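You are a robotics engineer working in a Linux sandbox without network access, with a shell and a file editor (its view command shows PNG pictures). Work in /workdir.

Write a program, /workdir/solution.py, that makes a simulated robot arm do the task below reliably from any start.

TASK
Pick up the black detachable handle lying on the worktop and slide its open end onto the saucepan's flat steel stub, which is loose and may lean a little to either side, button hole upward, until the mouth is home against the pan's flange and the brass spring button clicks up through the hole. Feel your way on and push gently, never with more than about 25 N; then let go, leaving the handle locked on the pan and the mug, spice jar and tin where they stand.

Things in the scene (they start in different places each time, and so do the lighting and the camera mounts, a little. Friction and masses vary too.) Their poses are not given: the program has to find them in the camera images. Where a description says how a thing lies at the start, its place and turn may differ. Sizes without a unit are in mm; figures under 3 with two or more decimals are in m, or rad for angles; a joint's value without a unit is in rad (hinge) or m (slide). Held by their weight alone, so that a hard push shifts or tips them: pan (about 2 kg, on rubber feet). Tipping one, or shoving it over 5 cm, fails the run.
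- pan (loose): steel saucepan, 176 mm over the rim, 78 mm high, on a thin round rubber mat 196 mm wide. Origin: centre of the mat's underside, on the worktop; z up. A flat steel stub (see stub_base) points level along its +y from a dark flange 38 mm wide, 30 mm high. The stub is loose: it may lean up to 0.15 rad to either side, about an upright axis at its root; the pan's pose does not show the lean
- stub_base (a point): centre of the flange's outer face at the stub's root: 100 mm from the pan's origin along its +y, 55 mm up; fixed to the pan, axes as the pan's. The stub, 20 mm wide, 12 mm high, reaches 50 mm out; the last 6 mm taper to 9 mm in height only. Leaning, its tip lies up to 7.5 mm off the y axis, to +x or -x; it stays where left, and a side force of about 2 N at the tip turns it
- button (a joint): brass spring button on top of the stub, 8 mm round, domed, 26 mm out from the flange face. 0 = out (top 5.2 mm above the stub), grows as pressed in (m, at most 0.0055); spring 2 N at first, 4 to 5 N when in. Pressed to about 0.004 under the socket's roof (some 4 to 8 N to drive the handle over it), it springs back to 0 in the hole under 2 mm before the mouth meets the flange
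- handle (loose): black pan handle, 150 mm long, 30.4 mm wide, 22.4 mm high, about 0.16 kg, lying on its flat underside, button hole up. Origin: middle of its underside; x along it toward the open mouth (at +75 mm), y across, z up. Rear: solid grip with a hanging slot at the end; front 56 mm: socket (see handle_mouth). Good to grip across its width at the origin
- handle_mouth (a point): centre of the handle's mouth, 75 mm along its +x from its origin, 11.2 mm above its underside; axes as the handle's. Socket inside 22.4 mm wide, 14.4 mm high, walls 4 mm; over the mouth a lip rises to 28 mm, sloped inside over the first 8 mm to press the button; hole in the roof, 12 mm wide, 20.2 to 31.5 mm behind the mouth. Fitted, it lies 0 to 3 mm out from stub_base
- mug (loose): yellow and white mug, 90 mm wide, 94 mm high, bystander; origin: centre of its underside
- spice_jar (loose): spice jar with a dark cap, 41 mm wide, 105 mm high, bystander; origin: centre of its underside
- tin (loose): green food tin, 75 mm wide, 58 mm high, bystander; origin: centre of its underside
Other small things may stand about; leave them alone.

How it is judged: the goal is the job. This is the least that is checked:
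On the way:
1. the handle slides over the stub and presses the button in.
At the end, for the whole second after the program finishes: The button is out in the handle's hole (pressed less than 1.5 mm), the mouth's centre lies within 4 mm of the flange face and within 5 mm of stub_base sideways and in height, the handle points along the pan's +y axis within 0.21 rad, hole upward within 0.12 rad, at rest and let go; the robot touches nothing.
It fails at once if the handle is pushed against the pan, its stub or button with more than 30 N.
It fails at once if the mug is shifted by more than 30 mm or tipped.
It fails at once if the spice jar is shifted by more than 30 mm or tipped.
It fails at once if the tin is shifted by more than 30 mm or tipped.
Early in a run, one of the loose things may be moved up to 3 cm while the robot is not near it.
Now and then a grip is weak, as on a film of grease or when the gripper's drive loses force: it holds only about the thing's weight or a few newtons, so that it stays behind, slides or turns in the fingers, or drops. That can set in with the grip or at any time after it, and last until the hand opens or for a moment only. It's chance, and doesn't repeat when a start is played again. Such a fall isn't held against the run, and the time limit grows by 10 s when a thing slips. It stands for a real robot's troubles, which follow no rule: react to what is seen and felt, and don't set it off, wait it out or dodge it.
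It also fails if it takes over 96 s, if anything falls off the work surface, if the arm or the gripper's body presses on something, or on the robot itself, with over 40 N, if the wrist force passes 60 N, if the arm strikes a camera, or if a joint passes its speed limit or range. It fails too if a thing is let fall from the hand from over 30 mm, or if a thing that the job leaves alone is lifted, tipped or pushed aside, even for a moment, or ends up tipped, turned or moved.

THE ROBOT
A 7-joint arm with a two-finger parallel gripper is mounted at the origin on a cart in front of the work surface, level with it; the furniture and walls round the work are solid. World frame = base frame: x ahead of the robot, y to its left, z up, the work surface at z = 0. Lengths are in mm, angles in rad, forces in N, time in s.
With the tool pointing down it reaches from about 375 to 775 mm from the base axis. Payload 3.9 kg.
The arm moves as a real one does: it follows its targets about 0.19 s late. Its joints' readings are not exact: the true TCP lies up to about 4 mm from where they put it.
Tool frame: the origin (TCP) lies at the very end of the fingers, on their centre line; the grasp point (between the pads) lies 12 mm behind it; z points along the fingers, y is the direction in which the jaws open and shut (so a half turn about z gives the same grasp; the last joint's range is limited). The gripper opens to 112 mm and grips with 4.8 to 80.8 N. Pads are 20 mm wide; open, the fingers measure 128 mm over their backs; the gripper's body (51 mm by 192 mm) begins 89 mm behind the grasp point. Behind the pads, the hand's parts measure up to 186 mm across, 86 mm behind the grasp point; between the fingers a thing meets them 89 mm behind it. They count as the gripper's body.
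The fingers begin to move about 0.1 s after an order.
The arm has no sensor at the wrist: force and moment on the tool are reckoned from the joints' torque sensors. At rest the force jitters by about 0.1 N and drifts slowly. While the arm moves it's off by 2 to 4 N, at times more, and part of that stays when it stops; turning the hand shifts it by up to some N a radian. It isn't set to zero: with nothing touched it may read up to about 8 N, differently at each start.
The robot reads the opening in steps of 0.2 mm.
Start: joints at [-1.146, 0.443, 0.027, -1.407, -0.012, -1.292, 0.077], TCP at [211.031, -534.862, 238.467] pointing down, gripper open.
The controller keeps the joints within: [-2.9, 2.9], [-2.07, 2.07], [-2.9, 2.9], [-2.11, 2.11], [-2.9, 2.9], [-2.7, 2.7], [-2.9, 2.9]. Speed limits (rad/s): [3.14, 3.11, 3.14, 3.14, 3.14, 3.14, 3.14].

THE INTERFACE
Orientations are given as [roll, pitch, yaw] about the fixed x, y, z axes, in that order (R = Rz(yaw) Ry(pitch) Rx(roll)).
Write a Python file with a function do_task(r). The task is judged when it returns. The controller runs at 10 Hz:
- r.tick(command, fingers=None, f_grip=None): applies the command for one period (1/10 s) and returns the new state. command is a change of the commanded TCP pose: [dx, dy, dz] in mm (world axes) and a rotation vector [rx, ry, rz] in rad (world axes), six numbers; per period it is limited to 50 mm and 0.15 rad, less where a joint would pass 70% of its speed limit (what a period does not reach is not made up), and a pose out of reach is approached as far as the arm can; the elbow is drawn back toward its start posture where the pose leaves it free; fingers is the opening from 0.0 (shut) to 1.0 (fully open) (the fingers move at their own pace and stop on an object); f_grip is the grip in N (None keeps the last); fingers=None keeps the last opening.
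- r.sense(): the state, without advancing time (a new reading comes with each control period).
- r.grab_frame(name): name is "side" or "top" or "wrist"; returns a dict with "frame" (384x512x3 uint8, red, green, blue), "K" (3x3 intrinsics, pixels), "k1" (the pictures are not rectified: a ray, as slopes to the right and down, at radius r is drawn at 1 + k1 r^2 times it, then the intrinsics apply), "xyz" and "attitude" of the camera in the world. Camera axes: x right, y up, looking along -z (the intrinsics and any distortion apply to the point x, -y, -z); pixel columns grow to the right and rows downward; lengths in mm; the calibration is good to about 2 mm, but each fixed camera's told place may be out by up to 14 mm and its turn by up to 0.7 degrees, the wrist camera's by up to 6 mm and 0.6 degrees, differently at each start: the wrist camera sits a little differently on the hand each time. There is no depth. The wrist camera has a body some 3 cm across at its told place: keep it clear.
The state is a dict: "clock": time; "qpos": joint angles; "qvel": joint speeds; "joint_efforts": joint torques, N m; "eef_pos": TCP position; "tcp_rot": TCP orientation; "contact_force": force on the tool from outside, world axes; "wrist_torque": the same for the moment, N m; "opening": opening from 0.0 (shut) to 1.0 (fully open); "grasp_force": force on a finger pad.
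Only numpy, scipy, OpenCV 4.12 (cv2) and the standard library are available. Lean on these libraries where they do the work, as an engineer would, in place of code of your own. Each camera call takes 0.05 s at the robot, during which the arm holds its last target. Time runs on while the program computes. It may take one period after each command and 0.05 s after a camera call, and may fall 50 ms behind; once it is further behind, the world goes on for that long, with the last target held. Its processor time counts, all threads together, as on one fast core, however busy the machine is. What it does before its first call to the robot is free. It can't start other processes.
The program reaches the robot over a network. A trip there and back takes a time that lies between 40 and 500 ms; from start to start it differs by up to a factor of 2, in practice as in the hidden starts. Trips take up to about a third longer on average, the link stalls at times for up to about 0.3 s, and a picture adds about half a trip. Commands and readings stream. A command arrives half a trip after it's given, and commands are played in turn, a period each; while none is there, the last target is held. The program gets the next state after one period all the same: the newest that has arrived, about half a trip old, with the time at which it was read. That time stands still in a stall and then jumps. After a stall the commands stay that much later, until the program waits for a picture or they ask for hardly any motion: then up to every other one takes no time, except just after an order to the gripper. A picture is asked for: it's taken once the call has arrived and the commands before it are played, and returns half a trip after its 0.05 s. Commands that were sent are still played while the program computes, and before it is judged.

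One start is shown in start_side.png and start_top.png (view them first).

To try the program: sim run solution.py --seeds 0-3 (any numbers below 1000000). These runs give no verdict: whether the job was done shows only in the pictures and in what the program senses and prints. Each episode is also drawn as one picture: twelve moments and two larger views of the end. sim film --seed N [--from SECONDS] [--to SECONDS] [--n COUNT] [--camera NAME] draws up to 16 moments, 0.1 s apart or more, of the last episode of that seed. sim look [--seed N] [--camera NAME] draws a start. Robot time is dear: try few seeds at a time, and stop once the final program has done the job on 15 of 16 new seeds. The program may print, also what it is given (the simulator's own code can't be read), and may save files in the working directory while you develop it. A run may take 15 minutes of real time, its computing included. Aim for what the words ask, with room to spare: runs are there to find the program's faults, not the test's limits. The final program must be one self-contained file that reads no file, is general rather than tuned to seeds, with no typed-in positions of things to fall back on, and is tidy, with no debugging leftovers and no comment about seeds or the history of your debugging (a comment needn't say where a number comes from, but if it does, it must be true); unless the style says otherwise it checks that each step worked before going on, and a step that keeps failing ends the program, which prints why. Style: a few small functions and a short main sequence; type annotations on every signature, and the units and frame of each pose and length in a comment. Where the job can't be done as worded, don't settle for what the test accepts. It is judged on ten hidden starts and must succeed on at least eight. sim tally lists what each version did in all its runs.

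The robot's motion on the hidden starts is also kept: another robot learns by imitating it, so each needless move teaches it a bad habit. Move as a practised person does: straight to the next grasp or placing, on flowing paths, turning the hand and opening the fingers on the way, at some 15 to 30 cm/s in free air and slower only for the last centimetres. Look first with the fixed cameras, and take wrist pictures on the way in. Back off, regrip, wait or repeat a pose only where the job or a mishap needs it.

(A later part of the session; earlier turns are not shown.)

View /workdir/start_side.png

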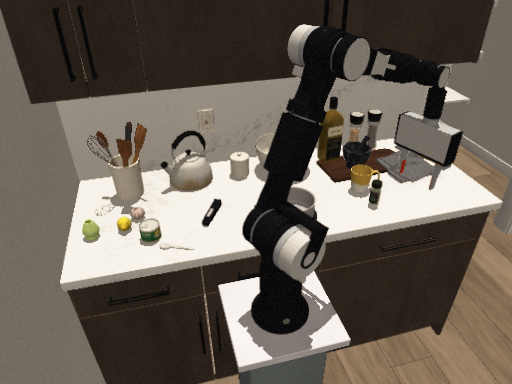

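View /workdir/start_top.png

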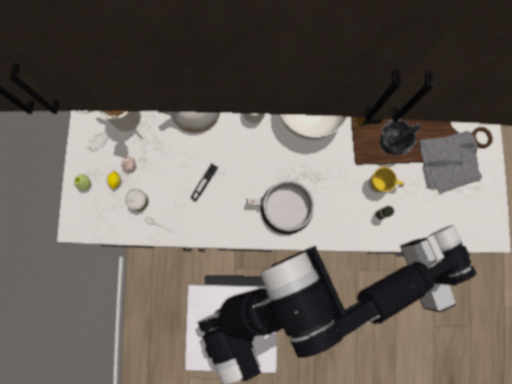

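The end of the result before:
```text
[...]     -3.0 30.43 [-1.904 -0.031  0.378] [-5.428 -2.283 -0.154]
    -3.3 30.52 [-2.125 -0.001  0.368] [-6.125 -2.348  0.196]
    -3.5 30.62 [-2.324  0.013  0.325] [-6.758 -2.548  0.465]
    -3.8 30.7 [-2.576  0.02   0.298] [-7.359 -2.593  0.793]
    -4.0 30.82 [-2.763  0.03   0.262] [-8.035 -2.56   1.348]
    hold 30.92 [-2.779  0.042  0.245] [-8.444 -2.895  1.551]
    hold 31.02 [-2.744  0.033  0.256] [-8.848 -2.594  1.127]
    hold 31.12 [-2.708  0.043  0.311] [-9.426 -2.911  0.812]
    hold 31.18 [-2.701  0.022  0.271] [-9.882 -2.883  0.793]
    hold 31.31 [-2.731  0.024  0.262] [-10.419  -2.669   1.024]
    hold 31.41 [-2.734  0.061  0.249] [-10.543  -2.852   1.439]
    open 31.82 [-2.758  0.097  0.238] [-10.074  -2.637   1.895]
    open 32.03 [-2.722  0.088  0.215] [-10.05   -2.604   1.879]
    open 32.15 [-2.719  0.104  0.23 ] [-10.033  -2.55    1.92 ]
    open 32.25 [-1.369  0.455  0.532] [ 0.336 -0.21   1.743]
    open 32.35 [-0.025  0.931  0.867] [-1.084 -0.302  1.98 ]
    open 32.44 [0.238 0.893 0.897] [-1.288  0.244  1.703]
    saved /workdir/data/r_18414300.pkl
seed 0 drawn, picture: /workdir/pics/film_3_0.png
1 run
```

```bash
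cd /workdir; cat > dev/show.py <<'E'
import sys,pickle,cv2,numpy as np
rows=[]
for n in sys.argv[1:]:
    log,p=pickle.load(open(n,'rb'))
    rows+=[(255*(f['frame']/200.).clip(0,1)**.65).astype('u1') for nm,f,s,i in p[2:]]
while len(rows)%4: rows.append(rows[0]*0)
cv2.imwrite('m.png',np.vstack([np.hstack(rows[i:i+4]) for i in range(0,len(rows),4)])[...,::-1])
E
python3 dev/show.py data/r_18414300.pkl
```

View /workdir/m.png

View /workdir/pics/film_3_0.png

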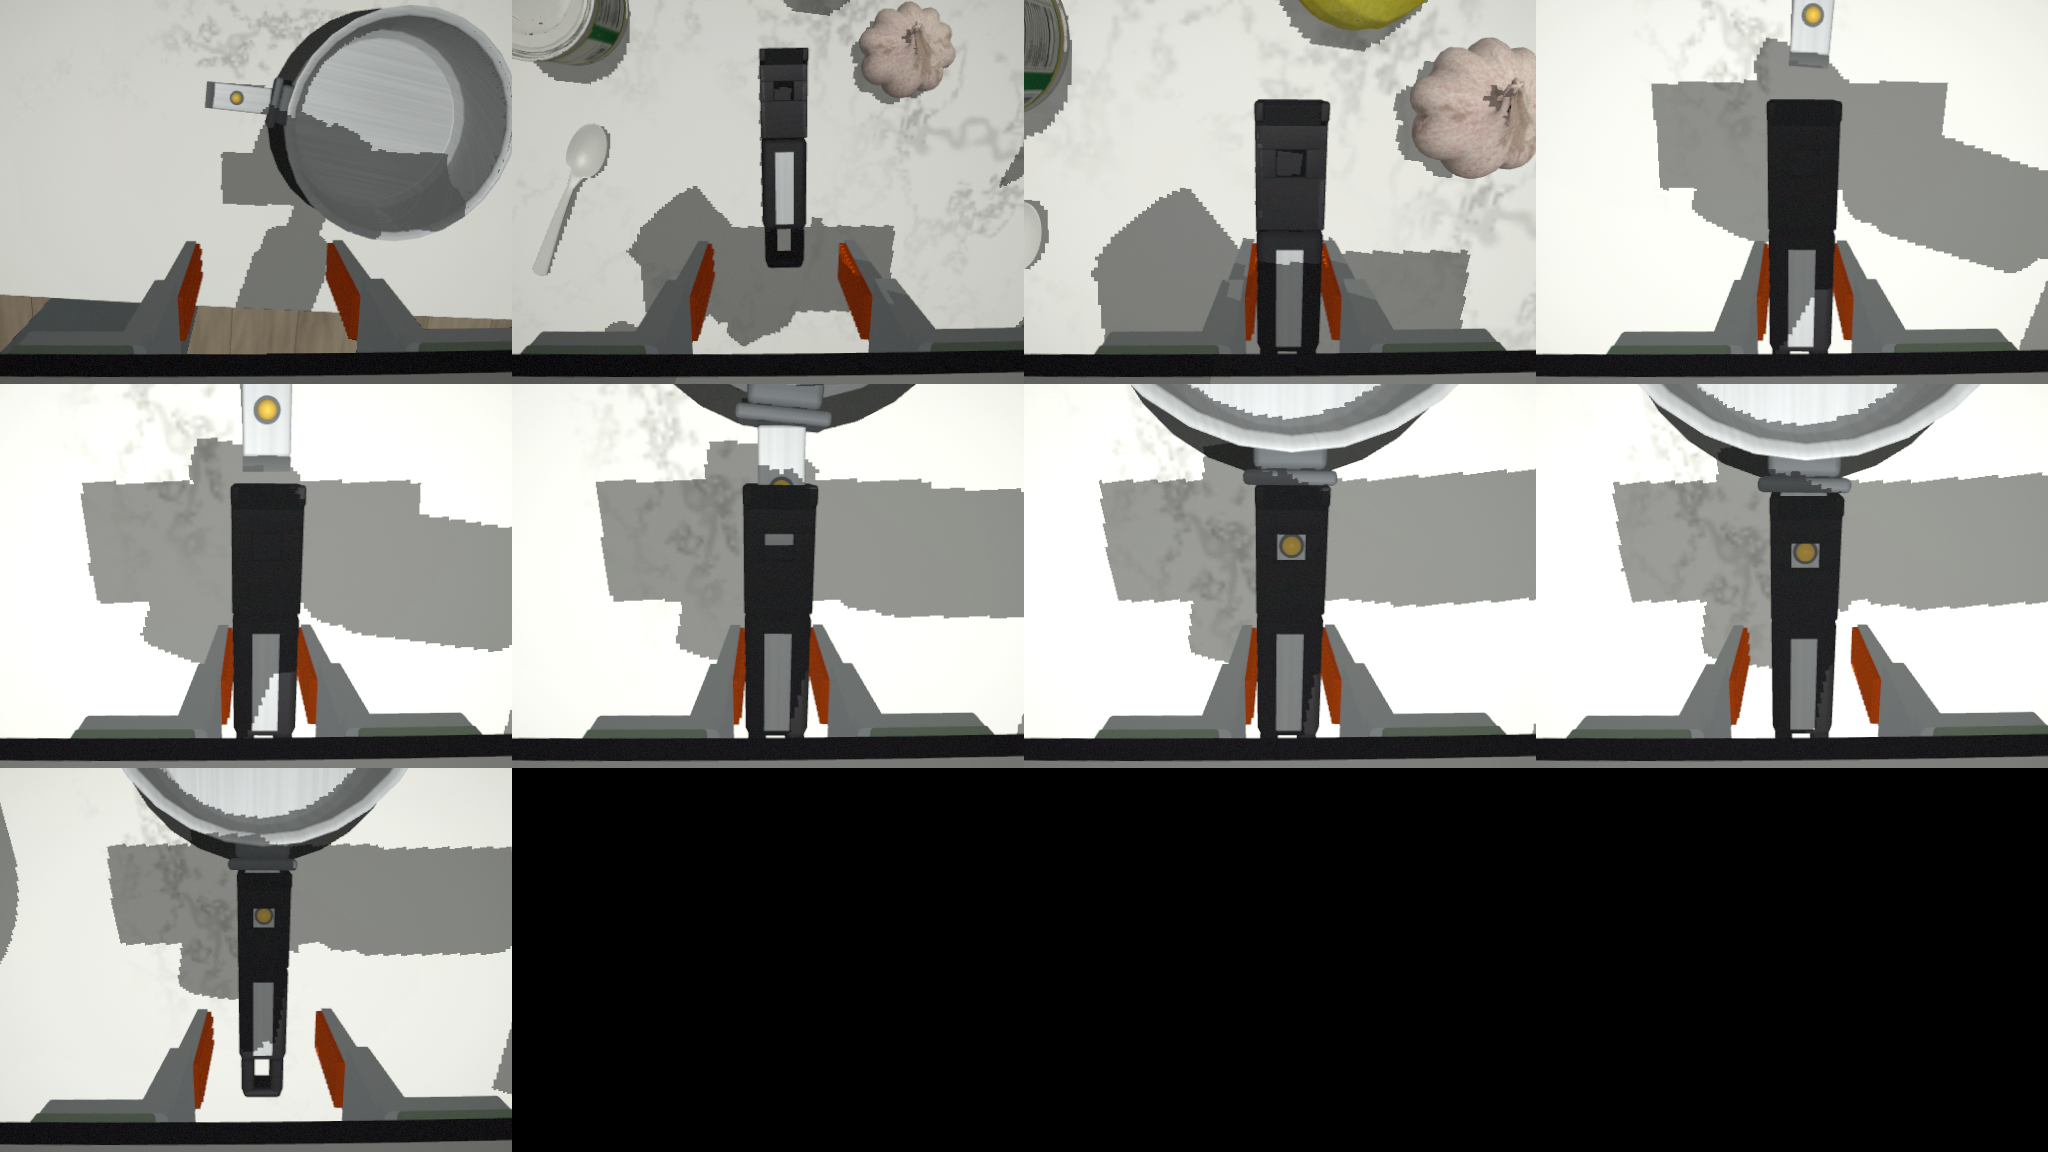

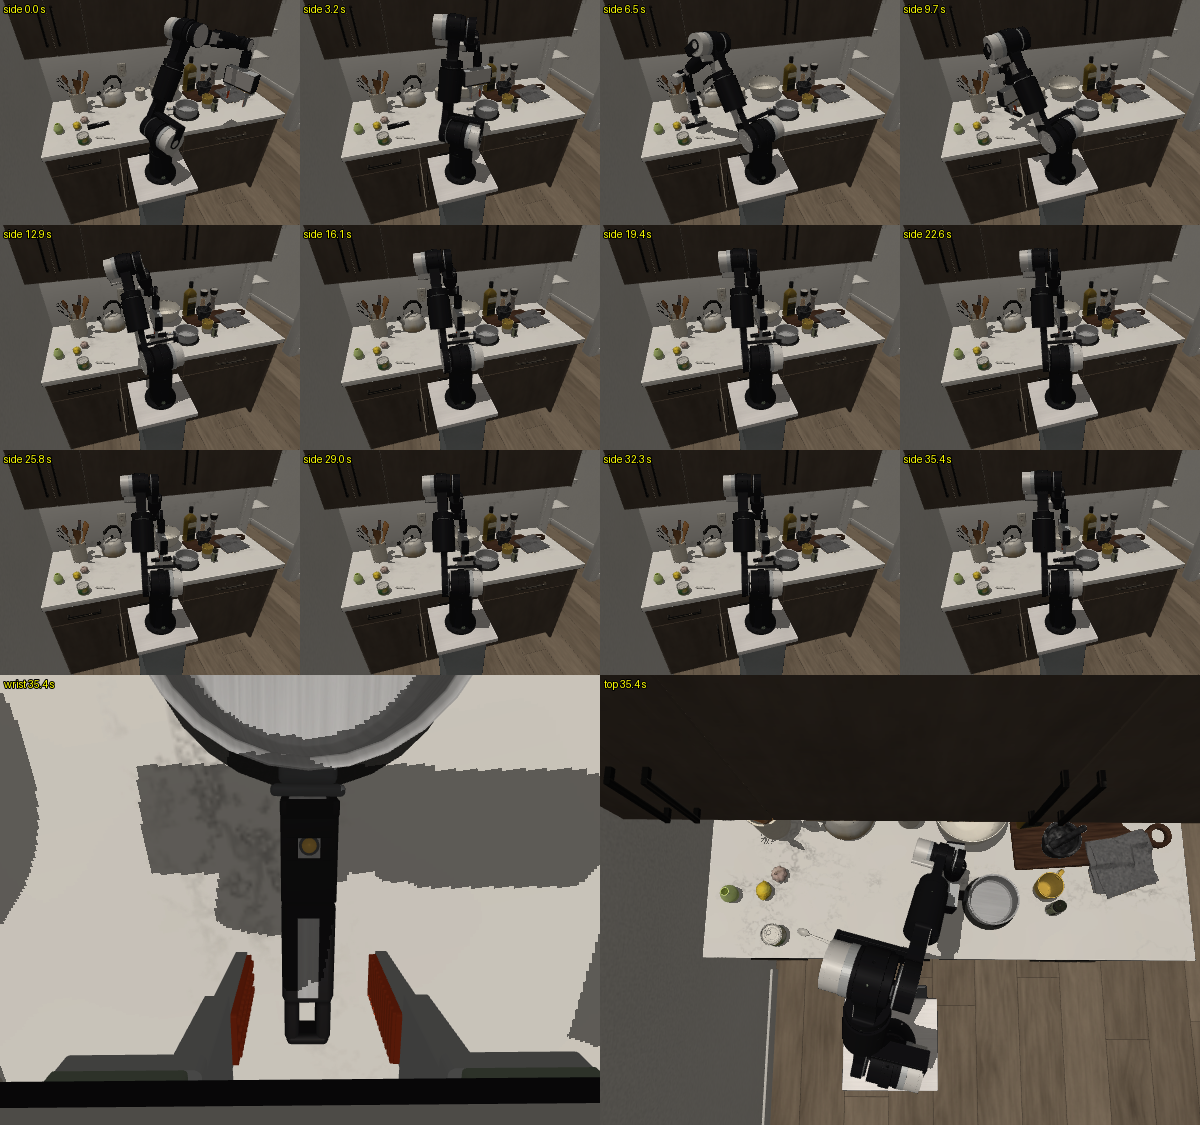

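```bash
cd /workdir; cat > dev/t4.py <<'E'
import sys,glob,time;sys.path.insert(0,'dev')
from vis import *
import pickle
np.set_printoptions(precision=2,suppress=True,linewidth=200)
d=pickle.load(open(glob.glob('data/p0*')[0],'rb'))
s=d['side']; im=cv2.resize(s['frame'],None,fx=3,fy=3); im=(255*(im/255.)**.5).astype('u1')
for z in (450,500,550,600):
    x=254+541*(1501-z)/1481
    for q in project(s,np.array([[x,y,z] for y in range(-700,700,40)])): cv2.circle(im,(int(q[0]*3),int(q[1]*3)),2,(255,0,0),-1)
    cv2.putText(im,f'{x:.0f},{z}',(int(q[0]*3),int(q[1]*3)),0,.5,(255,255,0))
for z in range(0,600,100):
    q=project(s,d['s']['eef_pos']+[0,0,z]); cv2.circle(im,(int(q[0]*3),int(q[1]*3)),4,(0,255,0),-1)
cv2.imwrite('m.png',im[:700,:,::-1])
log,p=pickle.load(open('data/r_18414300.pkl','rb'))
i=p[4][3]
for c,k,st in log[i-14:i+3]: print(c[:3],k,round(st['clock'],2),st['eef_pos'],round(st['opening']*112,1),round(st['grasp_force'],1),st['contact_force'])
for n,f,st,i in p[4:9]:
    g=f['frame'].astype(float).mean(2)[:,260:272].mean(1)
    print(g[96:104].round(),g[246:254].round(),g[342:350].round())
E
python3 dev/t4.py
```

View /workdir/m.png

```text
[ -0.07   1.75 -12.67] {'fingers': 0.45} 6.17 [512.2  303.83  94.3 ] 50.7 0.0 [-1.76 -9.36 -2.65]
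[ -0.02   0.44 -10.67] {'fingers': 0.45} 6.3 [512.73 308.79  82.11] 50.4 0.0 [-2.55 -9.08 -2.82]
[ 0.    0.   -9.17] {'fingers': 0.45} 6.41 [513.34 313.88  67.38] 50.4 0.0 [ -2.26 -10.66  -2.53]
[ 0.    0.   -6.67] {'fingers': 0.45} 6.51 [513.63 317.66  53.25] 50.4 0.0 [-3.11 -9.79 -2.5 ]
[ 0.    0.   -3.33] {'fingers': 0.45} 6.62 [512.45 319.14  38.87] 50.4 0.0 [-3.24 -8.92 -2.8 ]
[ 0.    0.   -0.83] {'fingers': 0.45} 6.7 [511.97 319.51  29.53] 50.4 0.0 [-1.81 -8.14 -3.74]
[ 0. -0.  0.] {'fingers': 0, 'f_grip': 50} 6.82 [511.68 319.48  18.92] 50.4 0.0 [-4.09 -9.42 -4.11]
[0. 0. 0.] {'fingers': 0, 'f_grip': 50} 6.9 [511.53 319.39  13.42] 50.4 0.0 [-3.22 -8.94 -1.99]
[0. 0. 0.] {'fingers': 0, 'f_grip': 50} 7.02 [511.11 319.11   8.8 ] 50.4 0.0 [-3.47 -9.59 -3.87]
[0. 0. 0.] {'fingers': 0, 'f_grip': 50} 7.09 [510.52 318.77   7.24] 46.9 0.0 [-3.82 -9.16 -3.38]
[0. 0. 0.] {'fingers': 0, 'f_grip': 50} 7.22 [509.62 318.11   5.99] 32.9 0.2 [-2.29 -8.37 -2.64]
[0. 0. 0.] {'fingers': 0, 'f_grip': 50} 7.31 [509.54 318.07   5.94] 30.1 49.9 [-2.9  -9.37 -3.99]
[0. 0. 0.] {'fingers': 0, 'f_grip': 50} 7.42 [510.01 318.49   5.98] 30.1 49.9 [-2.84 -9.54 -5.42]
[0. 0. 0.] {'fingers': 0, 'f_grip': 50} 7.5 [510.53 318.95   6.1 ] 30.1 49.9 [-1.86 -9.64 -5.44]
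[0.   0.   1.67] {} 7.97 [511.34 319.33   6.56] 30.1 49.9 [-1.26 -9.03 -5.76]
[0.   0.   6.67] {} 8.08 [511.34 319.45   6.58] 30.1 49.9 [-0.96 -8.78 -5.69]
[ 0.    0.   13.33] {} 8.19 [511.39 319.45   6.63] 30.1 49.9 [-1.01 -8.92 -5.56]
[153. 154. 156.  48.  14.   9.  10.  10.] [ 14.  13.  14.  30.  91. 134. 134. 134.] [49. 49. 50. 49. 33. 11.  5.  4.]
[82. 82. 82. 27.  8.  7.  6.  7.] [ 8.  7.  7. 16. 49. 64. 64. 64.] [159. 159. 158. 158. 108.  42.  17.  16.]
[90. 90. 90. 30.  9.  8.  8.  7.] [ 9.  9.  8. 18. 54. 70. 70. 70.] [172. 172. 172. 171. 118.  46.  19.  18.]
[36. 40. 43. 44. 37.  9.  7.  7.] [ 8.  8.  8. 22. 64. 67. 67. 67.] [64. 64. 64. 64. 43. 16.  6.  7.]
[28. 28. 27. 27. 26. 12.  8.  8.] [ 9.  9.  8. 14. 42. 72. 72. 71.] [69. 68. 69. 69. 46. 17.  8.  7.]
```

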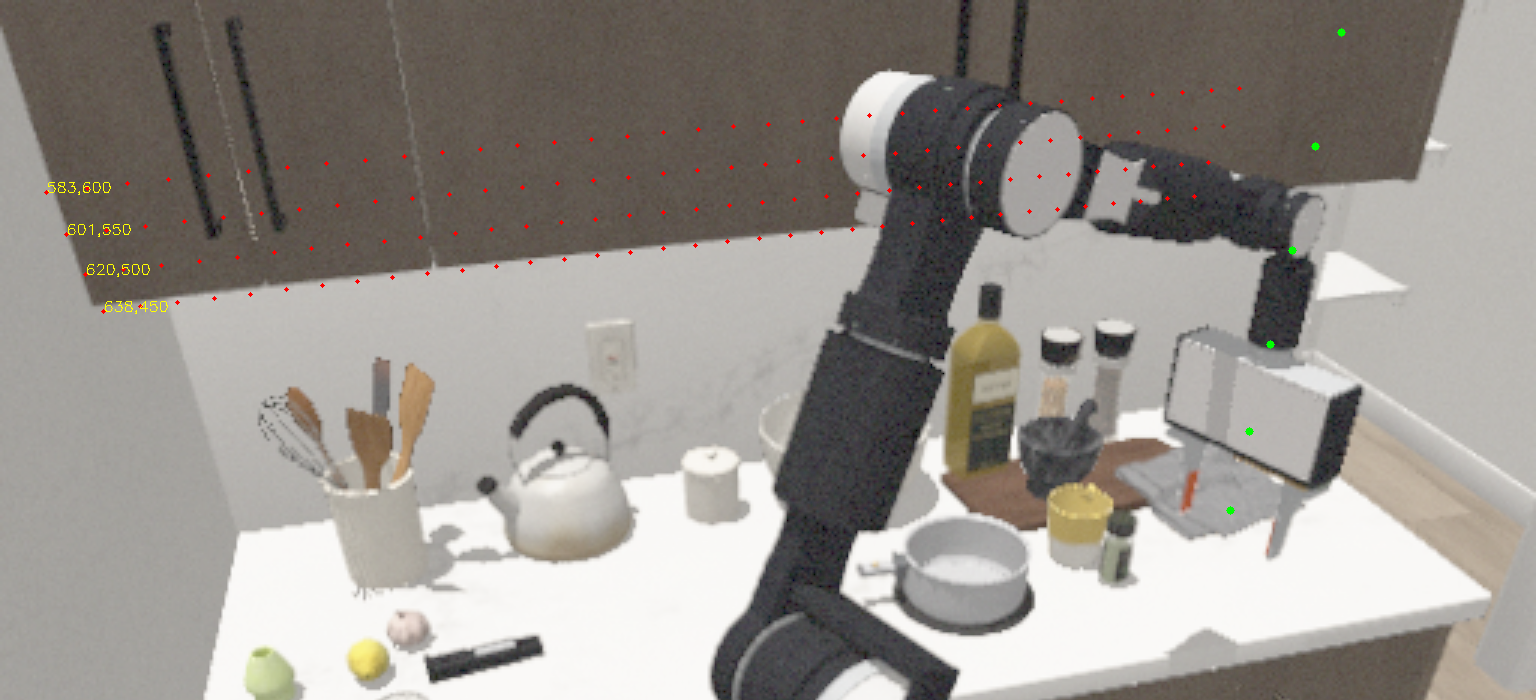

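```bash
cd /workdir; cat > solution.py <<'E'
"""Pick up the detachable handle and slide it onto the saucepan's stub until the button locks.

Units: mm, rad, N, s. Everything is in the world frame unless a comment names another.
A pose is [x, y, z, yaw, pitch], turned by Rz(yaw) Ry(pitch).
The hand frame has its origin at the TCP, x toward the wrist camera's side and z up the fingers.
The handle frame has its origin in the middle of the underside, x toward the mouth and z up.
"""
from __future__ import annotations

from typing import Any, NamedTuple

import cv2
import numpy as np
from scipy import fft
from scipy.ndimage import gaussian_filter1d, map_coordinates
from scipy.optimize import least_squares
from scipy.spatial.transform import Rotation

Array = np.ndarray
Picture = dict[str, Any]

# The pan (mm). Heights are above the worktop.
MAT_RADIUS = 98.0
ROOT_OUT = 100.0  # from the pan's centre to the stub's root
STUB_LENGTH, STUB_Z, STUB_TOP = 50.0, 55.0, 61.0
BUTTON_OUT, BUTTON_Z = 26.0, 63.0  # from the root; height of the visible dome
COLLAR_RADIUS = 5.25  # the dark ring round the button
MAX_LEAN = 0.15  # rad

# The handle (mm, handle frame). Each edge is [start, end], with its brighter side on the right seen from above.
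MOUTH = np.array([75.0, 0.0, 11.2])
SOCKET_EDGES = [[[22, -15.2, 22.4], [66, -15.2, 22.4]], [[66, 15.2, 22.4], [22, 15.2, 22.4]],
                [[75, -13.0, 28.0], [75, 13.0, 28.0]]]
INLAY_EDGES = [[[7, -6.4, 22.6], [-41, -6.4, 22.6]], [[-41, 6.4, 22.6], [7, 6.4, 22.6]],
               [[8.8, 5.0, 22.6], [8.8, -5.0, 22.6]], [[-42.6, -5.0, 22.6], [-42.6, 5.0, 22.6]]]
REAR_EDGES = [[[-36, -15.2, 18.0], [13, -15.2, 18.0]], [[13, 15.2, 18.0], [-36, 15.2, 18.0]],
              [[-66, -13.5, 17.0], [-48, -13.5, 17.0]], [[-48, 13.5, 17.0], [-66, 13.5, 17.0]],
              [[-75, 9.0, 17.0], [-75, -9.0, 17.0]]]

# The robot (mm).
REACH = (360.0, 775.0)  # from the base axis
HIGH_X_LIMIT = 560.0  # a raised TCP stays behind this x, so that the wrist clears the wall cupboards
PAD_CENTRE = np.array([0.0, 56.0, 35.0])  # hand frame: centroid of the open left pad's red face
GRASP = np.array([0.0, 0.0, 6.0, 0.0, 0.0])  # pose of the hand in the handle frame
FULL_OPENING, OPEN_WIDE, OPEN_NARROW, EMPTY = 112.0, 62.0, 48.0, 20.0
SURVEY_Z, HOVER_Z, LIFT_Z = 190.0, 80.0, 85.0  # TCP heights
LOOK_RISE = 30.0  # the handle passes this far above its fitted height while the stub is checked
LOOK_GAP, ENTRY_GAP = 53.0, 54.0  # from the flange to the mouth, before the stub enters

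PERIOD = 0.1  # s
FAST, SLOW, CREEP = 280.0, 110.0, 15.0  # mm/s
TURN_RATE = 1.3  # rad/s
GRIP, SOFT_GRIP = 50.0, 8.0  # N
BUMP_FORCE, HOME_FORCE, JAM_FORCE = 7.0, 10.0, 16.0  # N: at the stub's tip, at the flange, anywhere
TRIES = 4


class Failure(Exception):
    """The job cannot go on."""


class Slip(Exception):
    """The handle has moved in the fingers or left them, and must be picked up afresh."""


class Outline(NamedTuple):
    points: Array  # mm, in the thing's own frame
    normals: Array  # unit vectors toward the brighter side


class Stub(NamedTuple):
    root: Array  # mm, world: centre of the flange's face
    yaw: float  # rad, world: the way the leaning stub points
    axis: float  # rad, world: the way the flange faces


# ---------------------------------------------------------------- geometry

def heading(yaw: float) -> Array:
    return np.array([np.cos(yaw), np.sin(yaw), 0.0])


def bearing(vector: Array) -> float:
    return float(np.arctan2(vector[1], vector[0]))


def nearest_angle(angle: float, reference: float) -> float:
    return reference + (angle - reference + np.pi) % (2 * np.pi) - np.pi


def turn(pose: Array) -> Rotation:
    return Rotation.from_euler("ZY", pose[3:5])


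def place(pose: Array, points: Array) -> Array:
    """Points (mm) given in the pose's own frame, expressed in its parent frame."""
    return pose[:3] + turn(pose).apply(points)


def compose(pose: Array, inner: Array) -> Array:
    """A pose given in the frame of `pose`, expressed in its parent frame (for small inner turns)."""
    return np.r_[place(pose, inner[:3]), pose[3:] + inner[3:]]


def hand_for(handle: Array, held: Array) -> Array:
    """The hand pose (world) that brings the handle, held at `held` (hand frame), to `handle` (world)."""
    hand = np.r_[0.0, 0.0, 0.0, handle[3:] - held[3:]]
    hand[:3] = handle[:3] - place(hand, held[:3])
    return hand


def on_line(stub: Stub, gap: float, yaw: float, side: float = 0.0, rise: float = 0.0) -> Array:
    """The level handle's pose (world) with its mouth `gap` mm out from the root along `yaw`.

    `side` (to the left, looking at the pan) and `rise` are offsets in mm from that line.
    """
    origin = stub.root + (gap + MOUTH[0]) * heading(yaw) + side * heading(yaw - np.pi / 2)
    return np.r_[origin[:2], STUB_Z - MOUTH[2] + rise, nearest_angle(yaw + np.pi, bearing(origin)), 0.0]


def mouth_offset(handle: Array, stub: Stub, yaw: float) -> Array:
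    """The [gap, side, rise] (mm) of a handle's mouth, as in on_line."""
    out = place(handle, MOUTH) - stub.root
    return np.array([out @ heading(yaw), out @ heading(yaw - np.pi / 2), out[2]])


def straight_outline(edges: list) -> Outline:
    points, normals = [], []
    for start, end in np.array(edges, float):
        length = np.linalg.norm(end - start)
        count = max(10, int(length / 2.5))
        points += list(np.linspace(start, end, count))
        normals += [np.cross(end - start, [0, 0, 1]) / length] * count
    return Outline(np.array(points), np.array(normals))


def round_outline(radius: float, angles: Array) -> Outline:
    normals = np.array([heading(angle) for angle in angles])
    return Outline(radius * normals, normals)


WHOLE_HANDLE = straight_outline(SOCKET_EDGES + INLAY_EDGES + REAR_EDGES)
HANDLE_FACE = straight_outline(SOCKET_EDGES + INLAY_EDGES)
INLAY = straight_outline(INLAY_EDGES)
MAT = round_outline(MAT_RADIUS, np.radians(np.arange(0, 360, 2)))
COLLAR = round_outline(COLLAR_RADIUS, np.radians(np.arange(0, 360, 10)))


# ---------------------------------------------------------------- pictures

def project(pic: Picture, points: Array) -> Array:
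    """Pixels [column, row] of points (mm) given in the same frame as the picture's camera pose."""
    cam = (points - pic["xyz"]) @ Rotation.from_euler("xyz", pic["attitude"]).as_matrix()
    slope = cam[..., :2] * [1, -1] / -cam[..., 2:]
    slope = slope * (1 + pic["k1"] * np.minimum((slope ** 2).sum(-1, keepdims=True), 1.0))
    return slope * np.diag(pic["K"])[:2] + pic["K"][:2, 2]


def colours_at(pic: Picture, points: Array) -> Array:
    """RGB values seen at a two-dimensional array of points (mm)."""
    pixels = project(pic, points).astype(np.float32)
    return cv2.remap(pic["frame"].astype(np.float32), pixels, None, cv2.INTER_LINEAR, borderMode=cv2.BORDER_REPLICATE)


def plan_view(pic: Picture, centre: Array, half: tuple[float, float], step: float) -> tuple[Array, Array]:
    """The picture redrawn on the level plane through `centre`, and each pixel's point (all mm)."""
    xs, ys = (np.arange(-h, h + step / 2, step) for h in half)
    grid = centre + np.dstack([*np.meshgrid(xs, ys), np.zeros((len(ys), len(xs)))])
    return colours_at(pic, grid), grid


def ring(step: float, inner: float, outer: float) -> Array:
    """Mask of a ring (radii in mm) for a plan view of `step` mm a pixel."""
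    size = int(outer / step)
    radius = np.hypot(*np.mgrid[-size:size + 1, -size:size + 1]) * step
    return ((radius >= inner) & (radius <= outer)).astype(np.uint8)


def search_outline(pic: Picture, outline: Outline, centre: Array, half: tuple[float, float], step: float,
                   yaws: Array) -> tuple[Array, float]:
    """The level pose (world) within `half` mm of `centre` at which an outline matches best, and its score (0..1)."""
    view, grid = plan_view(pic, centre + [0, 0, outline.points[:, 2].mean()], half, step)
    shade = np.log(cv2.GaussianBlur(view.mean(2), (0, 0), 0.7) + 8)
    slope = (cv2.Sobel(shade, -1, 1, 0) + 1j * cv2.Sobel(shade, -1, 0, 1)) / 8
    shape = [fft.next_fast_len(n + int(np.abs(outline.points).max() / step) + 2) for n in shade.shape]
    spectrum = fft.fft2((slope / (np.abs(slope) + 0.06)).astype(np.complex64), shape)
    radius = np.hypot(grid[..., 0], grid[..., 1])
    in_reach = (radius > REACH[0]) & (radius < REACH[1])
    best, pose = -1.0, np.zeros(5)
    for yaw in yaws:
        spots, facing = ((v[:, 0] + 1j * v[:, 1]) * np.exp(1j * yaw) for v in outline)
        kernel = np.zeros(shape, np.complex64)
        np.add.at(kernel, tuple(np.round([spots.imag / step, spots.real / step]).astype(int)), facing / len(spots))
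        score = fft.ifft2(spectrum * fft.fft2(kernel).conj()).real[:grid.shape[0], :grid.shape[1]] * in_reach
        _, peak, _, (col, row) = cv2.minMaxLoc(score)
        if peak > best:
            best, pose = peak, np.r_[grid[row, col, :2], centre[2], yaw, 0.0]
    return pose, best


def find_edges(pic: Picture, outline: Outline, pose: Array, reach: float) -> tuple[Array, Array, Array]:
    """Seek each outline point's edge within `reach` pixels: its pixel, its direction across, whether it was seen."""
    grey = pic["frame"].astype(np.float32).mean(2)
    pixels = project(pic, place(pose, outline.points))
    across = project(pic, place(pose, outline.points + outline.normals)) - pixels
    across /= np.linalg.norm(across, axis=1, keepdims=True)
    offsets = np.arange(-reach, reach + 0.05, 0.1)
    probes = pixels[:, None] + offsets[:, None] * across[:, None]
    profile = map_coordinates(grey, [probes[..., 1], probes[..., 0]], order=1, mode="nearest")
    rise = gaussian_filter1d(profile, 5.0, axis=1, order=1, mode="nearest") / 0.1
    seen = (rise.max(1) > 0.06 * (profile.min(1) + 20)) & ((pixels > 2) & (pixels < np.array(grey.T.shape) - 3)).all(1)
    return pixels + offsets[rise.argmax(1), None] * across, across, seen


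def fit_outline(pic: Picture, outline: Outline, guess: Array, spread: list[float],
                reaches: tuple[float, ...] = (5.0, 2.5)) -> tuple[Array, float]:
    """Refine a pose, each part of which is known to about `spread`; also give the share of the outline that fits."""
    def misfit(change: Array) -> Array:
        pixels = project(pic, place(guess + change * spread, outline.points))
        return np.r_[((pixels - found) * across).sum(1)[seen], 0.3 * change]

    best = np.zeros(5)
    for reach in reaches:
        found, across, seen = find_edges(pic, outline, guess + best * spread, reach)
        best = least_squares(misfit, best, loss="soft_l1", f_scale=reach / 10, max_nfev=8).x
    return guess + best * spread, float((np.abs(misfit(best)[:-5]) < 0.9).sum() / len(seen))


def glimpse_button(top: Picture, pan: Array, handle: Array) -> Array:
    """The brass dot (world) on its circle round the pan; in doubt the side toward the handle wins."""
    view, grid = plan_view(top, np.r_[pan[:2], BUTTON_Z], (160, 160), 2.0)
    brass = cv2.GaussianBlur(np.log((view[..., 0] + 10) / (view[..., 2] + 10)), (0, 0), 1.5)
    out = (grid - pan[:3])[..., :2] / (ROOT_OUT + BUTTON_OUT)
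    score = brass - cv2.dilate(brass, ring(2.0, 12.0, 14.0)) + 0.03 * out @ heading(bearing(handle - pan))[:2]
    return grid.reshape(-1, 3)[np.where(np.abs(np.linalg.norm(out, axis=2) - 1) < 0.1, score, -1).argmax()]


def find_button(pic: Picture, near: Array, half: float) -> Array | None:
    """The centre of the button's collar (world), sought within `half` mm of `near` in a wrist picture."""
    step = 0.75
    view, grid = plan_view(pic, np.r_[near[:2], BUTTON_Z], (half, half), step)
    brass = cv2.GaussianBlur(np.log((view[..., 0] + 6) / (view[..., 2] + 6)), (0, 0), 1.0)
    shade = np.log(view.mean(2) + 6)
    dome, collar, steel = (m / m.sum() for m in (ring(step, 0, 3.8), ring(step, 4.2, 5.2), ring(step, 5.6, 7.0)))
    colour = cv2.filter2D(brass, -1, dome) - cv2.dilate(brass, ring(step, 6.5, 7.5))
    dark = np.minimum(cv2.filter2D(shade, -1, dome), cv2.filter2D(shade, -1, steel)) - cv2.filter2D(shade, -1, collar)
    _, score, _, (col, row) = cv2.minMaxLoc(colour + dark)
    pose, share = fit_outline(pic, COLLAR, np.r_[grid[row, col, :2], STUB_TOP, 0, 0], [2, 2, 0, 0, 0], (1.5,))
    print('  button', pose[:3], round(score, 2), round(share, 2))  # DEV
    return pose[:3] if score > 0.35 and share > 0.5 else None


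def stub_direction(pic: Picture, button: Array, guess: float, span: float) -> float:
    """The yaw (world), within `span` of `guess`, at which both long edges of the stub line up beside the button."""
    yaws = guess + np.arange(-span, span, 0.004)
    along, across = np.arange(-23.0, 23.5), np.array([-10.7, -9.3, 9.3, 10.7])
    spots = (along[:, None] + 1j * across).ravel() * np.exp(1j * yaws)[:, None]
    colours = colours_at(pic, button + np.dstack([spots.real, spots.imag, np.zeros(spots.shape)]))
    shade = np.log(colours + 6).reshape(len(yaws), len(along), 4, 3)
    contrast = np.linalg.norm(gaussian_filter1d(shade[:, :, 1::2] - shade[:, :, 0::2], 2.0, axis=1), axis=3)
    score = (contrast / (contrast + 0.3)).sum(2) @ np.abs(along)
    return float(yaws[gaussian_filter1d(score, 3.0).argmax()])


def find_stub(pic: Picture, button_guess: Array, axis_guess: float) -> Stub | None:
    """The stub and the pan's axis, from a wrist picture that shows the button and the mat's edge beside it."""
    button = find_button(pic, button_guess, 65.0)
    if button is None:
        return None
    yaw = stub_direction(pic, button, axis_guess, 0.45)
    root = np.r_[(button - BUTTON_OUT * heading(yaw))[:2], STUB_Z]
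    arc = round_outline(MAT_RADIUS, yaw + np.radians(np.r_[-66:-14:1.5, 15:67:1.5]))
    centre, _ = search_outline(pic, arc, np.r_[(root - 55 * heading(yaw))[:2], 1.0], (120, 120), 2.0, np.zeros(1))
    centre, share = fit_outline(pic, arc, centre, [5, 5, 0, 0, 0])
    out = (root - centre[:3])[:2]
    axis = nearest_angle(bearing(out), yaw)
    print('  stub', root, round(yaw, 3), round(axis, 3), round(share, 2), np.linalg.norm(out).round(1))  # DEV
    if share < 0.3 or abs(np.linalg.norm(out) - ROOT_OUT) > 5 or abs(yaw - axis) > MAX_LEAN + 0.05:
        return None
    return Stub(root, yaw, axis)


def find_handle(pic: Picture, near: Array) -> Array | None:
    """The pose (world) of the handle lying hole upward on the worktop, from a wrist picture."""
    pose, score = search_outline(pic, WHOLE_HANDLE, np.r_[near[:2], 0.0], (160, 160), 3.0, np.radians(np.arange(0, 360, 7.5)))
    pose, share = fit_outline(pic, WHOLE_HANDLE, pose, [5, 5, 2, 0.1, 0], (7.0, 4.0, 2.5))
    inlay_seen = find_edges(pic, INLAY, pose, 1.5)[2].mean()
    print('  handle', pose, round(score, 2), round(share, 2), round(inlay_seen, 2))  # DEV
    return pose * [1, 1, 0, 1, 0] if share > 0.45 and inlay_seen > 0.5 else None


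def survey_scene(top: Picture) -> tuple[Array, Array]:
    """Rough poses (world) of the handle and of the pan's centre, from the top camera."""
    centre, half = np.array([np.mean(REACH) - 30, 0.0, 0.0]), (270.0, 700.0)
    handle, handle_score = search_outline(top, WHOLE_HANDLE, centre, half, 4.0, np.radians(np.arange(0, 360, 10)))
    pan, pan_score = search_outline(top, MAT, centre, half, 4.0, np.zeros(1))
    print('  top', handle, round(handle_score, 2), pan, round(pan_score, 2))  # DEV
    if min(handle_score, pan_score) < 0.4:
        raise Failure("the top camera does not show both the handle and the pan")
    handle[3] = nearest_angle(handle[3], bearing(handle))
    return handle, pan


# ---------------------------------------------------------------- the arm

class Arm:
    """The robot, its commanded hand pose (world) and its wrist camera's place in the hand frame."""

    def __init__(self, r: Any) -> None:
        self.r = r
        self.state = r.sense()
        self.target = np.r_[self.state["eef_pos"], self.state["tcp_rot"][[2, 1]]]
        pic = r.grab_frame("wrist")
        to_hand = (Rotation.from_euler("xyz", self.state["tcp_rot"]) * Rotation.from_euler("x", np.pi)).inv()
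        self.told_mount = to_hand.apply(pic["xyz"] - self.state["eef_pos"])
        self.mount_turn = to_hand * Rotation.from_euler("xyz", pic["attitude"])
        self.mount = self.told_mount
        self.calibrate(pic)

    def calibrate(self, pic: Picture) -> None:
        """Correct the camera's place so that the open red pads appear where they are."""
        view, grid = plan_view(self.in_hand(pic), PAD_CENTRE * [1, 0, 1], (40, 80), 0.5)
        red = (view[..., 0] > 3 * view[..., 1]) & (view[..., 0] > 20)
        pads = [grid[red & (side * grid[..., 1] > 30)] for side in (1, -1)]
        if min(map(len, pads)) > 300:
            left, right = (pad.mean(0) for pad in pads)
            scale = 2 * PAD_CENTRE[1] / (left - right)[1]
            self.mount = PAD_CENTRE * [1, 0, 1] + scale * (self.told_mount - (left + right) / 2)
            print('  mount', self.told_mount, self.mount - self.told_mount, left, right, [len(p) for p in pads])  # DEV

    @property
    def pose(self) -> Array:
        """The hand pose (world) as last read."""
        _, pitch, yaw = self.state["tcp_rot"]
        return np.r_[self.state["eef_pos"], nearest_angle(yaw, self.target[3]), pitch]

    @property
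    def empty(self) -> bool:
        return self.state["opening"] * FULL_OPENING < EMPTY

    @property
    def firm(self) -> bool:
        return not self.empty and self.state["grasp_force"] > GRIP / 2

    def look(self) -> Picture:
        """A wrist picture with the corrected camera pose (world)."""
        pic = self.r.grab_frame("wrist")
        self.state = self.r.sense()
        hand = Rotation.from_euler("xyz", pic["attitude"]) * self.mount_turn.inv()
        return {**pic, "xyz": pic["xyz"] + hand.apply(self.mount - self.told_mount)}

    def in_hand(self, pic: Picture) -> Picture:
        """The same picture with its camera pose in the hand frame."""
        return {**pic, "xyz": self.mount, "attitude": self.mount_turn.as_euler("xyz")}

    def step(self, target: Array, opening: float | None = None, grip: float | None = None) -> None:
        """One period toward a hand pose (world), with the fingers' opening in mm and the grip in N."""
        spin = (turn(target) * turn(self.target).inv()).as_rotvec()
        fingers = None if opening is None else opening / FULL_OPENING
        self.state = self.r.tick([*(target - self.target)[:3], *spin], fingers=fingers, f_grip=grip)
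        self.target = target.copy()

    def hold(self, periods: int, opening: float | None = None, grip: float | None = None) -> None:
        for _ in range(periods):
            self.step(self.target, opening, grip)

    def glide(self, *legs: tuple[Array, float], opening: float | None = None, carrying: bool = False) -> None:
        """Move through (hand pose in the world, speed in mm/s) legs, with eased ends and rounded corners."""
        path = [self.target]
        for pose, speed in legs:
            change = pose - path[-1]
            seconds = max(np.linalg.norm(change[:3]) / speed, np.abs(change[3:]).max() / TURN_RATE, PERIOD)
            path += list(np.linspace(path[-1], pose, int(np.ceil(seconds / PERIOD)) + 1)[1:])
        window = np.hanning(7)[1:-1]
        moves = np.array([np.convolve(part, window / window.sum()) for part in np.diff(path, axis=0).T]).T
        for move in moves:
            self.step(self.target + move, opening)
            if carrying and self.empty:
                raise Slip("the handle left the fingers")


def raised(pose: Array, z: float) -> Array:
    """The upright hand pose (world) over `pose` with the TCP at height z (mm), clear of the cupboards."""
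    return np.r_[min(pose[0], HIGH_X_LIMIT) if z > LIFT_Z else pose[0], pose[1], z, pose[3], 0.0]


# ---------------------------------------------------------------- the steps

def survey_stub(arm: Arm, button: Array, axis: float, yaw: float, aside: float, opening: float | None) -> Stub:
    """Pass over the roughly known button (world) with the hand at `yaw`, `aside` mm to its left, and measure the stub."""
    for z in (SURVEY_Z, SURVEY_Z + 60):
        hand = hand_for(np.r_[button, yaw, 0.0], np.array([arm.mount[0] - 12, -aside, 0, 0, 0]))
        arm.glide((raised(hand, z), FAST), opening=opening, carrying=opening is None)
        stub = find_stub(arm.look(), button, axis)
        if stub is not None:
            return stub
    raise Failure("the wrist camera cannot make out the pan's stub")


def locate_handle(arm: Arm, guess: Array) -> Array:
    """Come over a guess of the handle's pose and return its measured pose (both world)."""
    for z in (HOVER_Z, SURVEY_Z):
        arm.glide((raised(guess, z), FAST), opening=OPEN_WIDE)
        handle = find_handle(arm.look(), guess)
        if handle is not None:
            handle[3] = nearest_angle(handle[3], arm.target[3])
            if abs(handle[3] - bearing(handle)) > np.pi + 0.2:
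                handle[3] = nearest_angle(handle[3], bearing(handle))
            return handle
    raise Failure("the handle is not to be seen lying hole upward")


def measure_hold(arm: Arm, pic: Picture, guess: Array) -> Array | None:
    """The handle's pose in the hand frame, if it is near `guess`."""
    held, share = fit_outline(arm.in_hand(pic), HANDLE_FACE, guess, [5, 3, 3, 0.05, 0.03], (8.0, 4.0, 2.0))
    print('  held', held, round(share, 2), place(held, MOUTH))  # DEV
    return held if share > 0.5 else None


def close_on(arm: Arm, handle: Array) -> tuple[Array, Array]:
    """Grip the handle lying at `handle` (world) between the fingers.

    Returns its pose in the hand frame twice: with height and pitch as reckoned, and as the camera sees it.
    """
    for _ in range(TRIES):
        arm.hold(4, 0.0, GRIP)
        pic = arm.look()
        for _ in range(6):
            if not arm.firm:
                arm.hold(1)
        seen = measure_hold(arm, pic, -GRASP)
        if arm.empty or seen is None:
            raise Slip("the fingers did not close on the handle")
        if arm.firm:
            depth = turn(arm.pose).inv().apply(place(handle, seen[:3] * [-1, 0, 0]) - arm.pose[:3])[2]
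            return np.r_[seen[:2], depth, seen[3], handle[4] - arm.pose[4]], seen
        print("The grip is weak: taking a new one.")
        arm.hold(4, OPEN_NARROW)
    raise Failure("the gripper does not grip firmly")


def pick(arm: Arm, guess: Array) -> tuple[Array, Array]:
    """Grip the handle that lies near `guess` (world); returns what close_on does."""
    handle = locate_handle(arm, guess)
    grasp = compose(handle, GRASP)
    near = np.linalg.norm((grasp - arm.target)[:2]) < 45 and abs(grasp[3] - arm.target[3]) < 0.4
    arm.glide((raised(grasp, 50.0 if near else HOVER_Z), FAST), (grasp, SLOW), opening=OPEN_NARROW)
    return close_on(arm, handle)


def lift_off(arm: Arm, held: Array, stub: Stub) -> list[tuple[Array, float]]:
    """The legs that raise the handle from the worktop, first drawing it out if it lies under the stub."""
    spine = place(compose(arm.target, held), np.linspace(-MOUTH, MOUTH, 16)) - stub.root
    under = spine[np.abs(spine @ heading(stub.yaw + np.pi / 2)) < 40] @ heading(stub.yaw)
    overlap = STUB_LENGTH + 15 - under.min(initial=np.inf)
    if overlap <= 0:
        return [(raised(arm.target, LIFT_Z), FAST)]
    clear = arm.target + np.r_[(overlap + 10) * heading(stub.yaw), 0, 0]
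    return [(raised(clear, GRASP[2] + 8), SLOW), (raised(clear, LIFT_Z), FAST)]


def check_hold(arm: Arm, pic: Picture, seen: Array) -> None:
    """Raise Slip unless the handle is firmly held where the camera saw it (hand frame) after gripping."""
    now = measure_hold(arm, pic, seen)
    if now is None or np.linalg.norm(place(now, MOUTH) - place(seen, MOUTH)) > 3 or abs(now[4] - seen[4]) > 0.05:
        raise Slip("the handle has moved in the fingers")
    if not arm.firm:
        raise Slip("the grip has gone weak")


def sight_stub(pic: Picture, stub: Stub) -> Stub | None:
    """The stub, placed anew by its button in a close wrist picture; None if the pan is not where it was."""
    button = find_button(pic, stub.root + BUTTON_OUT * heading(stub.yaw), 20.0)
    if button is None:
        return None
    root = np.r_[(button - BUTTON_OUT * heading(stub.yaw))[:2], STUB_Z]
    print('  sight', root - stub.root, stub_direction(pic, button, stub.yaw, 0.2) - stub.yaw)  # DEV
    return stub._replace(root=root) if np.linalg.norm(root - stub.root) < 10 else None


def carry(arm: Arm, held: Array, seen: Array, stub: Stub) -> Stub:
    """Bring the mouth just above and before the stub's tip, check the hold, and measure the stub from there."""
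    legs = lift_off(arm, held, stub)
    for _ in range(2):
        arm.glide(*legs, (hand_for(on_line(stub, LOOK_GAP, stub.yaw, rise=LOOK_RISE), held), FAST), carrying=True)
        pic = arm.look()
        check_hold(arm, pic, seen)
        sighted = sight_stub(pic, stub)
        if sighted is not None:
            return sighted
        print("The pan is not where it was: looking again.")
        stub = survey_stub(arm, stub.root + BUTTON_OUT * heading(stub.yaw), stub.axis, arm.target[3], 75.0, None)
        legs = []
    raise Failure("the stub is not where the pictures put it")


def swing(stub: Stub, gap: float) -> float:
    """The yaw (world) of the line to follow at `gap` mm: the stub's at first, the flange's at the end."""
    return float(np.interp(gap, [8.0, 38.0], [stub.axis, stub.yaw]))


def line_up(arm: Arm, held: Array, stub: Stub, aim: Array) -> Array:
    """Settle the mouth before the stub's tip at `aim` [side, rise] (mm); returns the offsets that command it there."""
    trim = aim.copy()
    arm.glide((hand_for(on_line(stub, ENTRY_GAP, stub.yaw, *trim), held), SLOW), carrying=True)
    for _ in range(25):
        error = aim - mouth_offset(compose(arm.pose, held), stub, stub.yaw)[1:]
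        print('   line', round(arm.state['clock'], 2), error, trim)  # DEV
        if (np.abs(error) < [0.5, 1.0]).all():
            break
        if abs(error[1]) < 2.0:
            trim += 0.12 * error
        arm.step(hand_for(on_line(stub, ENTRY_GAP, stub.yaw, *trim), held))
    return trim


def push(arm: Arm, held: Array, stub: Stub, trim: Array, rest: Array) -> float:
    """Feed the handle along the stub until it is resisted or should be home; returns the gap (mm) reached.

    The command never leads the reading by more than a few mm, which bounds the force however late the
    readings are. `trim` is [side, rise] in mm and `rest` the force read (N, world) with nothing touched.
    """
    gap = mouth_offset(compose(arm.target, held), stub, stub.yaw)[0]
    trim = trim.copy()
    for _ in range(250):
        reached = mouth_offset(compose(arm.pose, held), stub, swing(stub, gap))[0]
        force = turn(arm.target).inv().apply(arm.state["contact_force"] - rest)  # N, hand frame
        print('   push', round(arm.state['clock'], 2), round(gap, 1), mouth_offset(compose(arm.pose, held), stub, swing(stub, reached)), force, trim)  # DEV
        if arm.empty:
            raise Slip("the handle left the fingers")
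        at_tip, at_flange = reached > STUB_LENGTH - 4, reached < 1.0
        limit = BUMP_FORCE if at_tip else HOME_FORCE if at_flange else JAM_FORCE
        if -force[0] > limit or np.linalg.norm(force) > 1.25 * JAM_FORCE or reached < -4:
            break
        lead = 4.0 if at_tip or gap < 2 else 6.0
        gap = min(gap, max(gap - CREEP * PERIOD, reached - lead))
        trim += 0.03 * (force[1:] - np.clip(force[1:], -4, 4))
        level = np.interp(gap, [36.0, 46.0], [1.0, 0.0])
        arm.step(hand_for(on_line(stub, gap, swing(stub, gap), trim[0], trim[1] + level), held))
    arm.step(hand_for(on_line(stub, reached, swing(stub, gap), trim[0], trim[1] + level), held))
    return reached


def enter(arm: Arm, held: Array, seen: Array, stub: Stub) -> tuple[Stub, Array]:
    """Get the mouth over the stub's tip and push on; returns the stub and the force at rest (N, world)."""
    # The mouth comes in a little low, because its sloped lip guides it up.
    for aim in ([0.0, -1.0], [0.0, -2.5], [1.2, -1.0], [-1.2, -1.0]):
        trim = line_up(arm, held, stub, np.array(aim))
        rest = arm.state["contact_force"]
        if push(arm, held, stub, trim, rest) < STUB_LENGTH - 4:
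            return stub, rest
        print("The mouth met the stub's tip: backing off to look.")
        arm.glide((hand_for(on_line(stub, ENTRY_GAP, stub.yaw, *trim), held), SLOW), carrying=True)
        pic = arm.look()
        check_hold(arm, pic, seen)
        button = find_button(pic, stub.root + BUTTON_OUT * heading(stub.yaw), 20.0)
        if button is not None:
            yaw = stub_direction(pic, button, stub.yaw, 0.15)
            stub = Stub(np.r_[(button - BUTTON_OUT * heading(yaw))[:2], STUB_Z], yaw, stub.axis)
    raise Failure("the mouth does not go over the stub's tip")


def handle_on_stub(pic: Picture, stub: Stub) -> Array | None:
    """The handle's pose (world) if a wrist picture shows it well onto the stub."""
    home = on_line(stub, 0.0, stub.axis)
    yaws = np.linspace(home[3], home[3] + stub.yaw - stub.axis, 4)
    pose, _ = search_outline(pic, HANDLE_FACE, home[:3], (120, 120), 1.5, yaws)
    pose, share = fit_outline(pic, HANDLE_FACE, pose, [5, 5, 3, 0.1, 0.1], (8.0, 4.0, 2.0))
    gap, side, rise = mouth_offset(pose, stub, pose[3] + np.pi)
    print('  onstub', pose, round(share, 2), np.array([gap, side, rise]))  # DEV
    if share < 0.45 or gap > STUB_LENGTH - 15 or abs(side) > 6 or abs(rise) > 8:
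        return None
    return pose - [0, 0, rise, 0, 0]


def locked(pic: Picture, handle: Array, play: float) -> bool:
    """Whether the button shows in the hole of the handle (world pose), within `play` mm of where it is at home."""
    home = place(handle, MOUTH - [BUTTON_OUT, 0, 0])
    button = find_button(pic, home, 10.0)
    if button is not None: print('  locked', turn(handle).inv().apply(button - home))  # DEV
    return button is not None and np.linalg.norm((button - home)[:2]) < play


def regrip_on_stub(arm: Arm, stub: Stub) -> tuple[Array, Array]:
    """Let the handle rest on the stub and grip it anew; returns its pose in the hand frame and the force at rest."""
    arm.hold(5, OPEN_NARROW)
    handle = handle_on_stub(arm.look(), stub)
    if handle is None:
        raise Slip("the handle came off the stub")
    arm.glide((compose(handle, GRASP), SLOW))
    rest = arm.state["contact_force"]
    return close_on(arm, handle)[0], rest


def fit_on(arm: Arm, held: Array, seen: Array, stub: Stub) -> Stub:
    """Slide the handle home and make sure that the button is in the hole."""
    stub, rest = enter(arm, held, seen, stub)
    for _ in range(TRIES):
        pic = arm.look()
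        handle = handle_on_stub(pic, stub)
        if handle is None:
            raise Slip("the handle is not on the stub")
        if locked(pic, handle, 1.6):
            return stub
        print("The handle is not home yet: taking a new grip.")
        held, rest = regrip_on_stub(arm, stub)
        push(arm, held, stub, np.array([0.0, -1.0]), rest)
    raise Failure("the handle does not slide home")


def recover(arm: Arm, stub: Stub) -> Array:
    """After a slip, lay the handle down if it is still held; returns a guess of its pose (world)."""
    if not arm.empty and arm.target[2] > GRASP[2] + 5:
        room = (arm.target[:3] - stub.root) @ heading(stub.yaw) - MOUTH[0] - STUB_LENGTH
        clear = arm.target + np.r_[max(0.0, 35 - room) * heading(stub.yaw), 0, 0]
        arm.glide((clear, SLOW / 2), (raised(clear, GRASP[2] + 22), SLOW))
        arm.hold(1, grip=SOFT_GRIP)
        arm.glide((raised(clear, GRASP[2]), SLOW / 2))
    guess = arm.pose
    if not arm.empty:
        arm.hold(4, OPEN_WIDE)
    return guess


def let_go(arm: Arm, stub: Stub) -> None:
    """Open the fingers, rise clear, and check that the handle stays locked."""
    arm.hold(2, OPEN_WIDE)
    arm.glide((raised(arm.target, arm.target[2] + 50), FAST))
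    pic = arm.look()
    handle = handle_on_stub(pic, stub)
    if handle is None or not locked(pic, handle, 3.0):
        raise Failure("after letting go, the button is not seen in the handle's hole")


def attach_handle(r: Any) -> None:
    top = r.grab_frame("top")
    arm = Arm(r)
    handle, pan = survey_scene(top)
    button = glimpse_button(top, pan, handle)
    there, onward = (np.linalg.norm((button - end[:3])[:2]) for end in (arm.target, handle))
    passing_yaw = np.interp(there, [0, there + onward], [arm.target[3], handle[3]])
    stub = survey_stub(arm, button, bearing(button - pan[:3]), passing_yaw, 0.0, OPEN_WIDE)
    for _ in range(TRIES):
        try:
            held, seen = pick(arm, handle)
            stub = carry(arm, held, seen, stub)
            stub = fit_on(arm, held, seen, stub)
            return let_go(arm, stub)
        except Slip as slip:
            print(f"Picking the handle up again: {slip}.")
            handle = recover(arm, stub)
    raise Failure("the handle keeps slipping")


def do_task(r: Any) -> None:
    try:
        attach_handle(r)
        print("The handle is locked on the pan.")
    except Failure as failure:
        print(f"Stopped: {failure}.")
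E
cat > dev/t5.py <<'E'
import sys,glob,time;sys.path.insert(0,'.')
from solution import *
import pickle
np.set_printoptions(precision=3,suppress=True,linewidth=200)
log,p=pickle.load(open('data/r_18414300.pkl','rb'))
class R:
    def sense(s): return p[1][2]
    def grab_frame(s,n): return p[1][1]
def T(f,*a):
    t=time.process_time(); o=f(*a); print(f.__name__,round(time.process_time()-t,3)); return o
arm=T(Arm,R()); h,pan=T(survey_scene,p[0][1]); b=T(glimpse_button,p[0][1],pan,h)
st=T(find_stub,p[2][1],b,bearing(b-pan[:3]))
T(find_handle,p[3][1],h)
for i in range(4,9): T(measure_hold,arm,p[i][1],-GRASP)
st=T(sight_stub,p[5][1],st);T(sight_stub,p[6][1],st)
for i in (7,8,9,10):
    h=T(handle_on_stub,p[i][1],st); T(locked,p[i][1],h,2)
E
python3 dev/t5.py
```

```text
  mount [ 81.25    3.688 189.982] [ 1.55   0.885 -4.016] [-3.935 56.484 35.   ] [ -3.571 -58.496  35.   ] [1547, 1922]
Arm 0.091
  top [511.5   308.      0.      1.745   0.   ] 0.7 [ 491.5 -352.     0.     0.     0. ] 0.76
survey_scene 0.108
glimpse_button 0.008
  button [ 498.227 -219.434   61.   ] 1.46 1.0
  stub [ 497.05  -245.408   55.   ] 1.526 1.442 0.97 100.1
find_stub 0.103
  handle [513.425 317.534  -0.599   1.719   0.   ] 0.89 0.78 1.0
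find_handle 0.075
  held [-0.478 -0.014 -7.536 -0.011  0.073] 0.81 [75.134 -0.816 -1.823]
measure_hold 0.045
  held [-0.5   -0.146 -7.542 -0.009  0.074] 0.9 [75.121 -0.829 -1.935]
measure_hold 0.041
  held [-0.455 -0.155 -7.447 -0.009  0.073] 0.85 [75.157 -0.852 -1.712]
measure_hold 0.043
  held [-0.576 -0.136 -7.563 -0.01   0.071] 0.75 [75.025 -0.884 -1.711]
measure_hold 0.042
  held [-0.757 -0.189 -7.775 -0.009  0.058] 0.82 [74.764 -0.904 -0.955]
measure_hold 0.045
  button [ 503.668 -215.779   61.   ] 1.58 1.0
  sight [5.442 3.655 0.   ] 0.03200000000000025
sight_stub 0.026
  button [ 503.39  -216.234   61.   ] 1.52 0.97
  sight [-0.278 -0.455  0.   ] 2.220446049250313e-16
sight_stub 0.025
  onstub [ 507.009 -142.281   47.378   -1.615    0.071] 0.76 [23.968  0.124 -1.777]
handle_on_stub 0.052
  button [ 497.562 -194.984   61.   ] 0.05 0.03
locked 0.017
  onstub [ 512.216 -168.573   45.068   -1.702   -0.016] 0.99 [-0.991  0.097  2.448]
handle_on_stub 0.048
  button [ 505.665 -215.878   61.   ] 1.2 0.75
  locked [-0.96  -0.325  6.426]
locked 0.018
  onstub [ 512.129 -166.721   43.736   -1.7      0.033] 0.76 [ 0.322 -0.084 -2.521]
handle_on_stub 0.046
  button [ 505.709 -215.533   61.   ] 1.22 0.67
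  locked [-0.276 -0.094  5.144]
locked 0.016
  onstub [ 512.394 -168.469   40.899   -1.698   -0.069] 0.97 [-0.109  0.507  2.209]
handle_on_stub 0.047
  button [ 506.251 -215.759   61.   ] 1.16 0.72
  locked [ 0.103 -0.083  7.792]
locked 0.019
```

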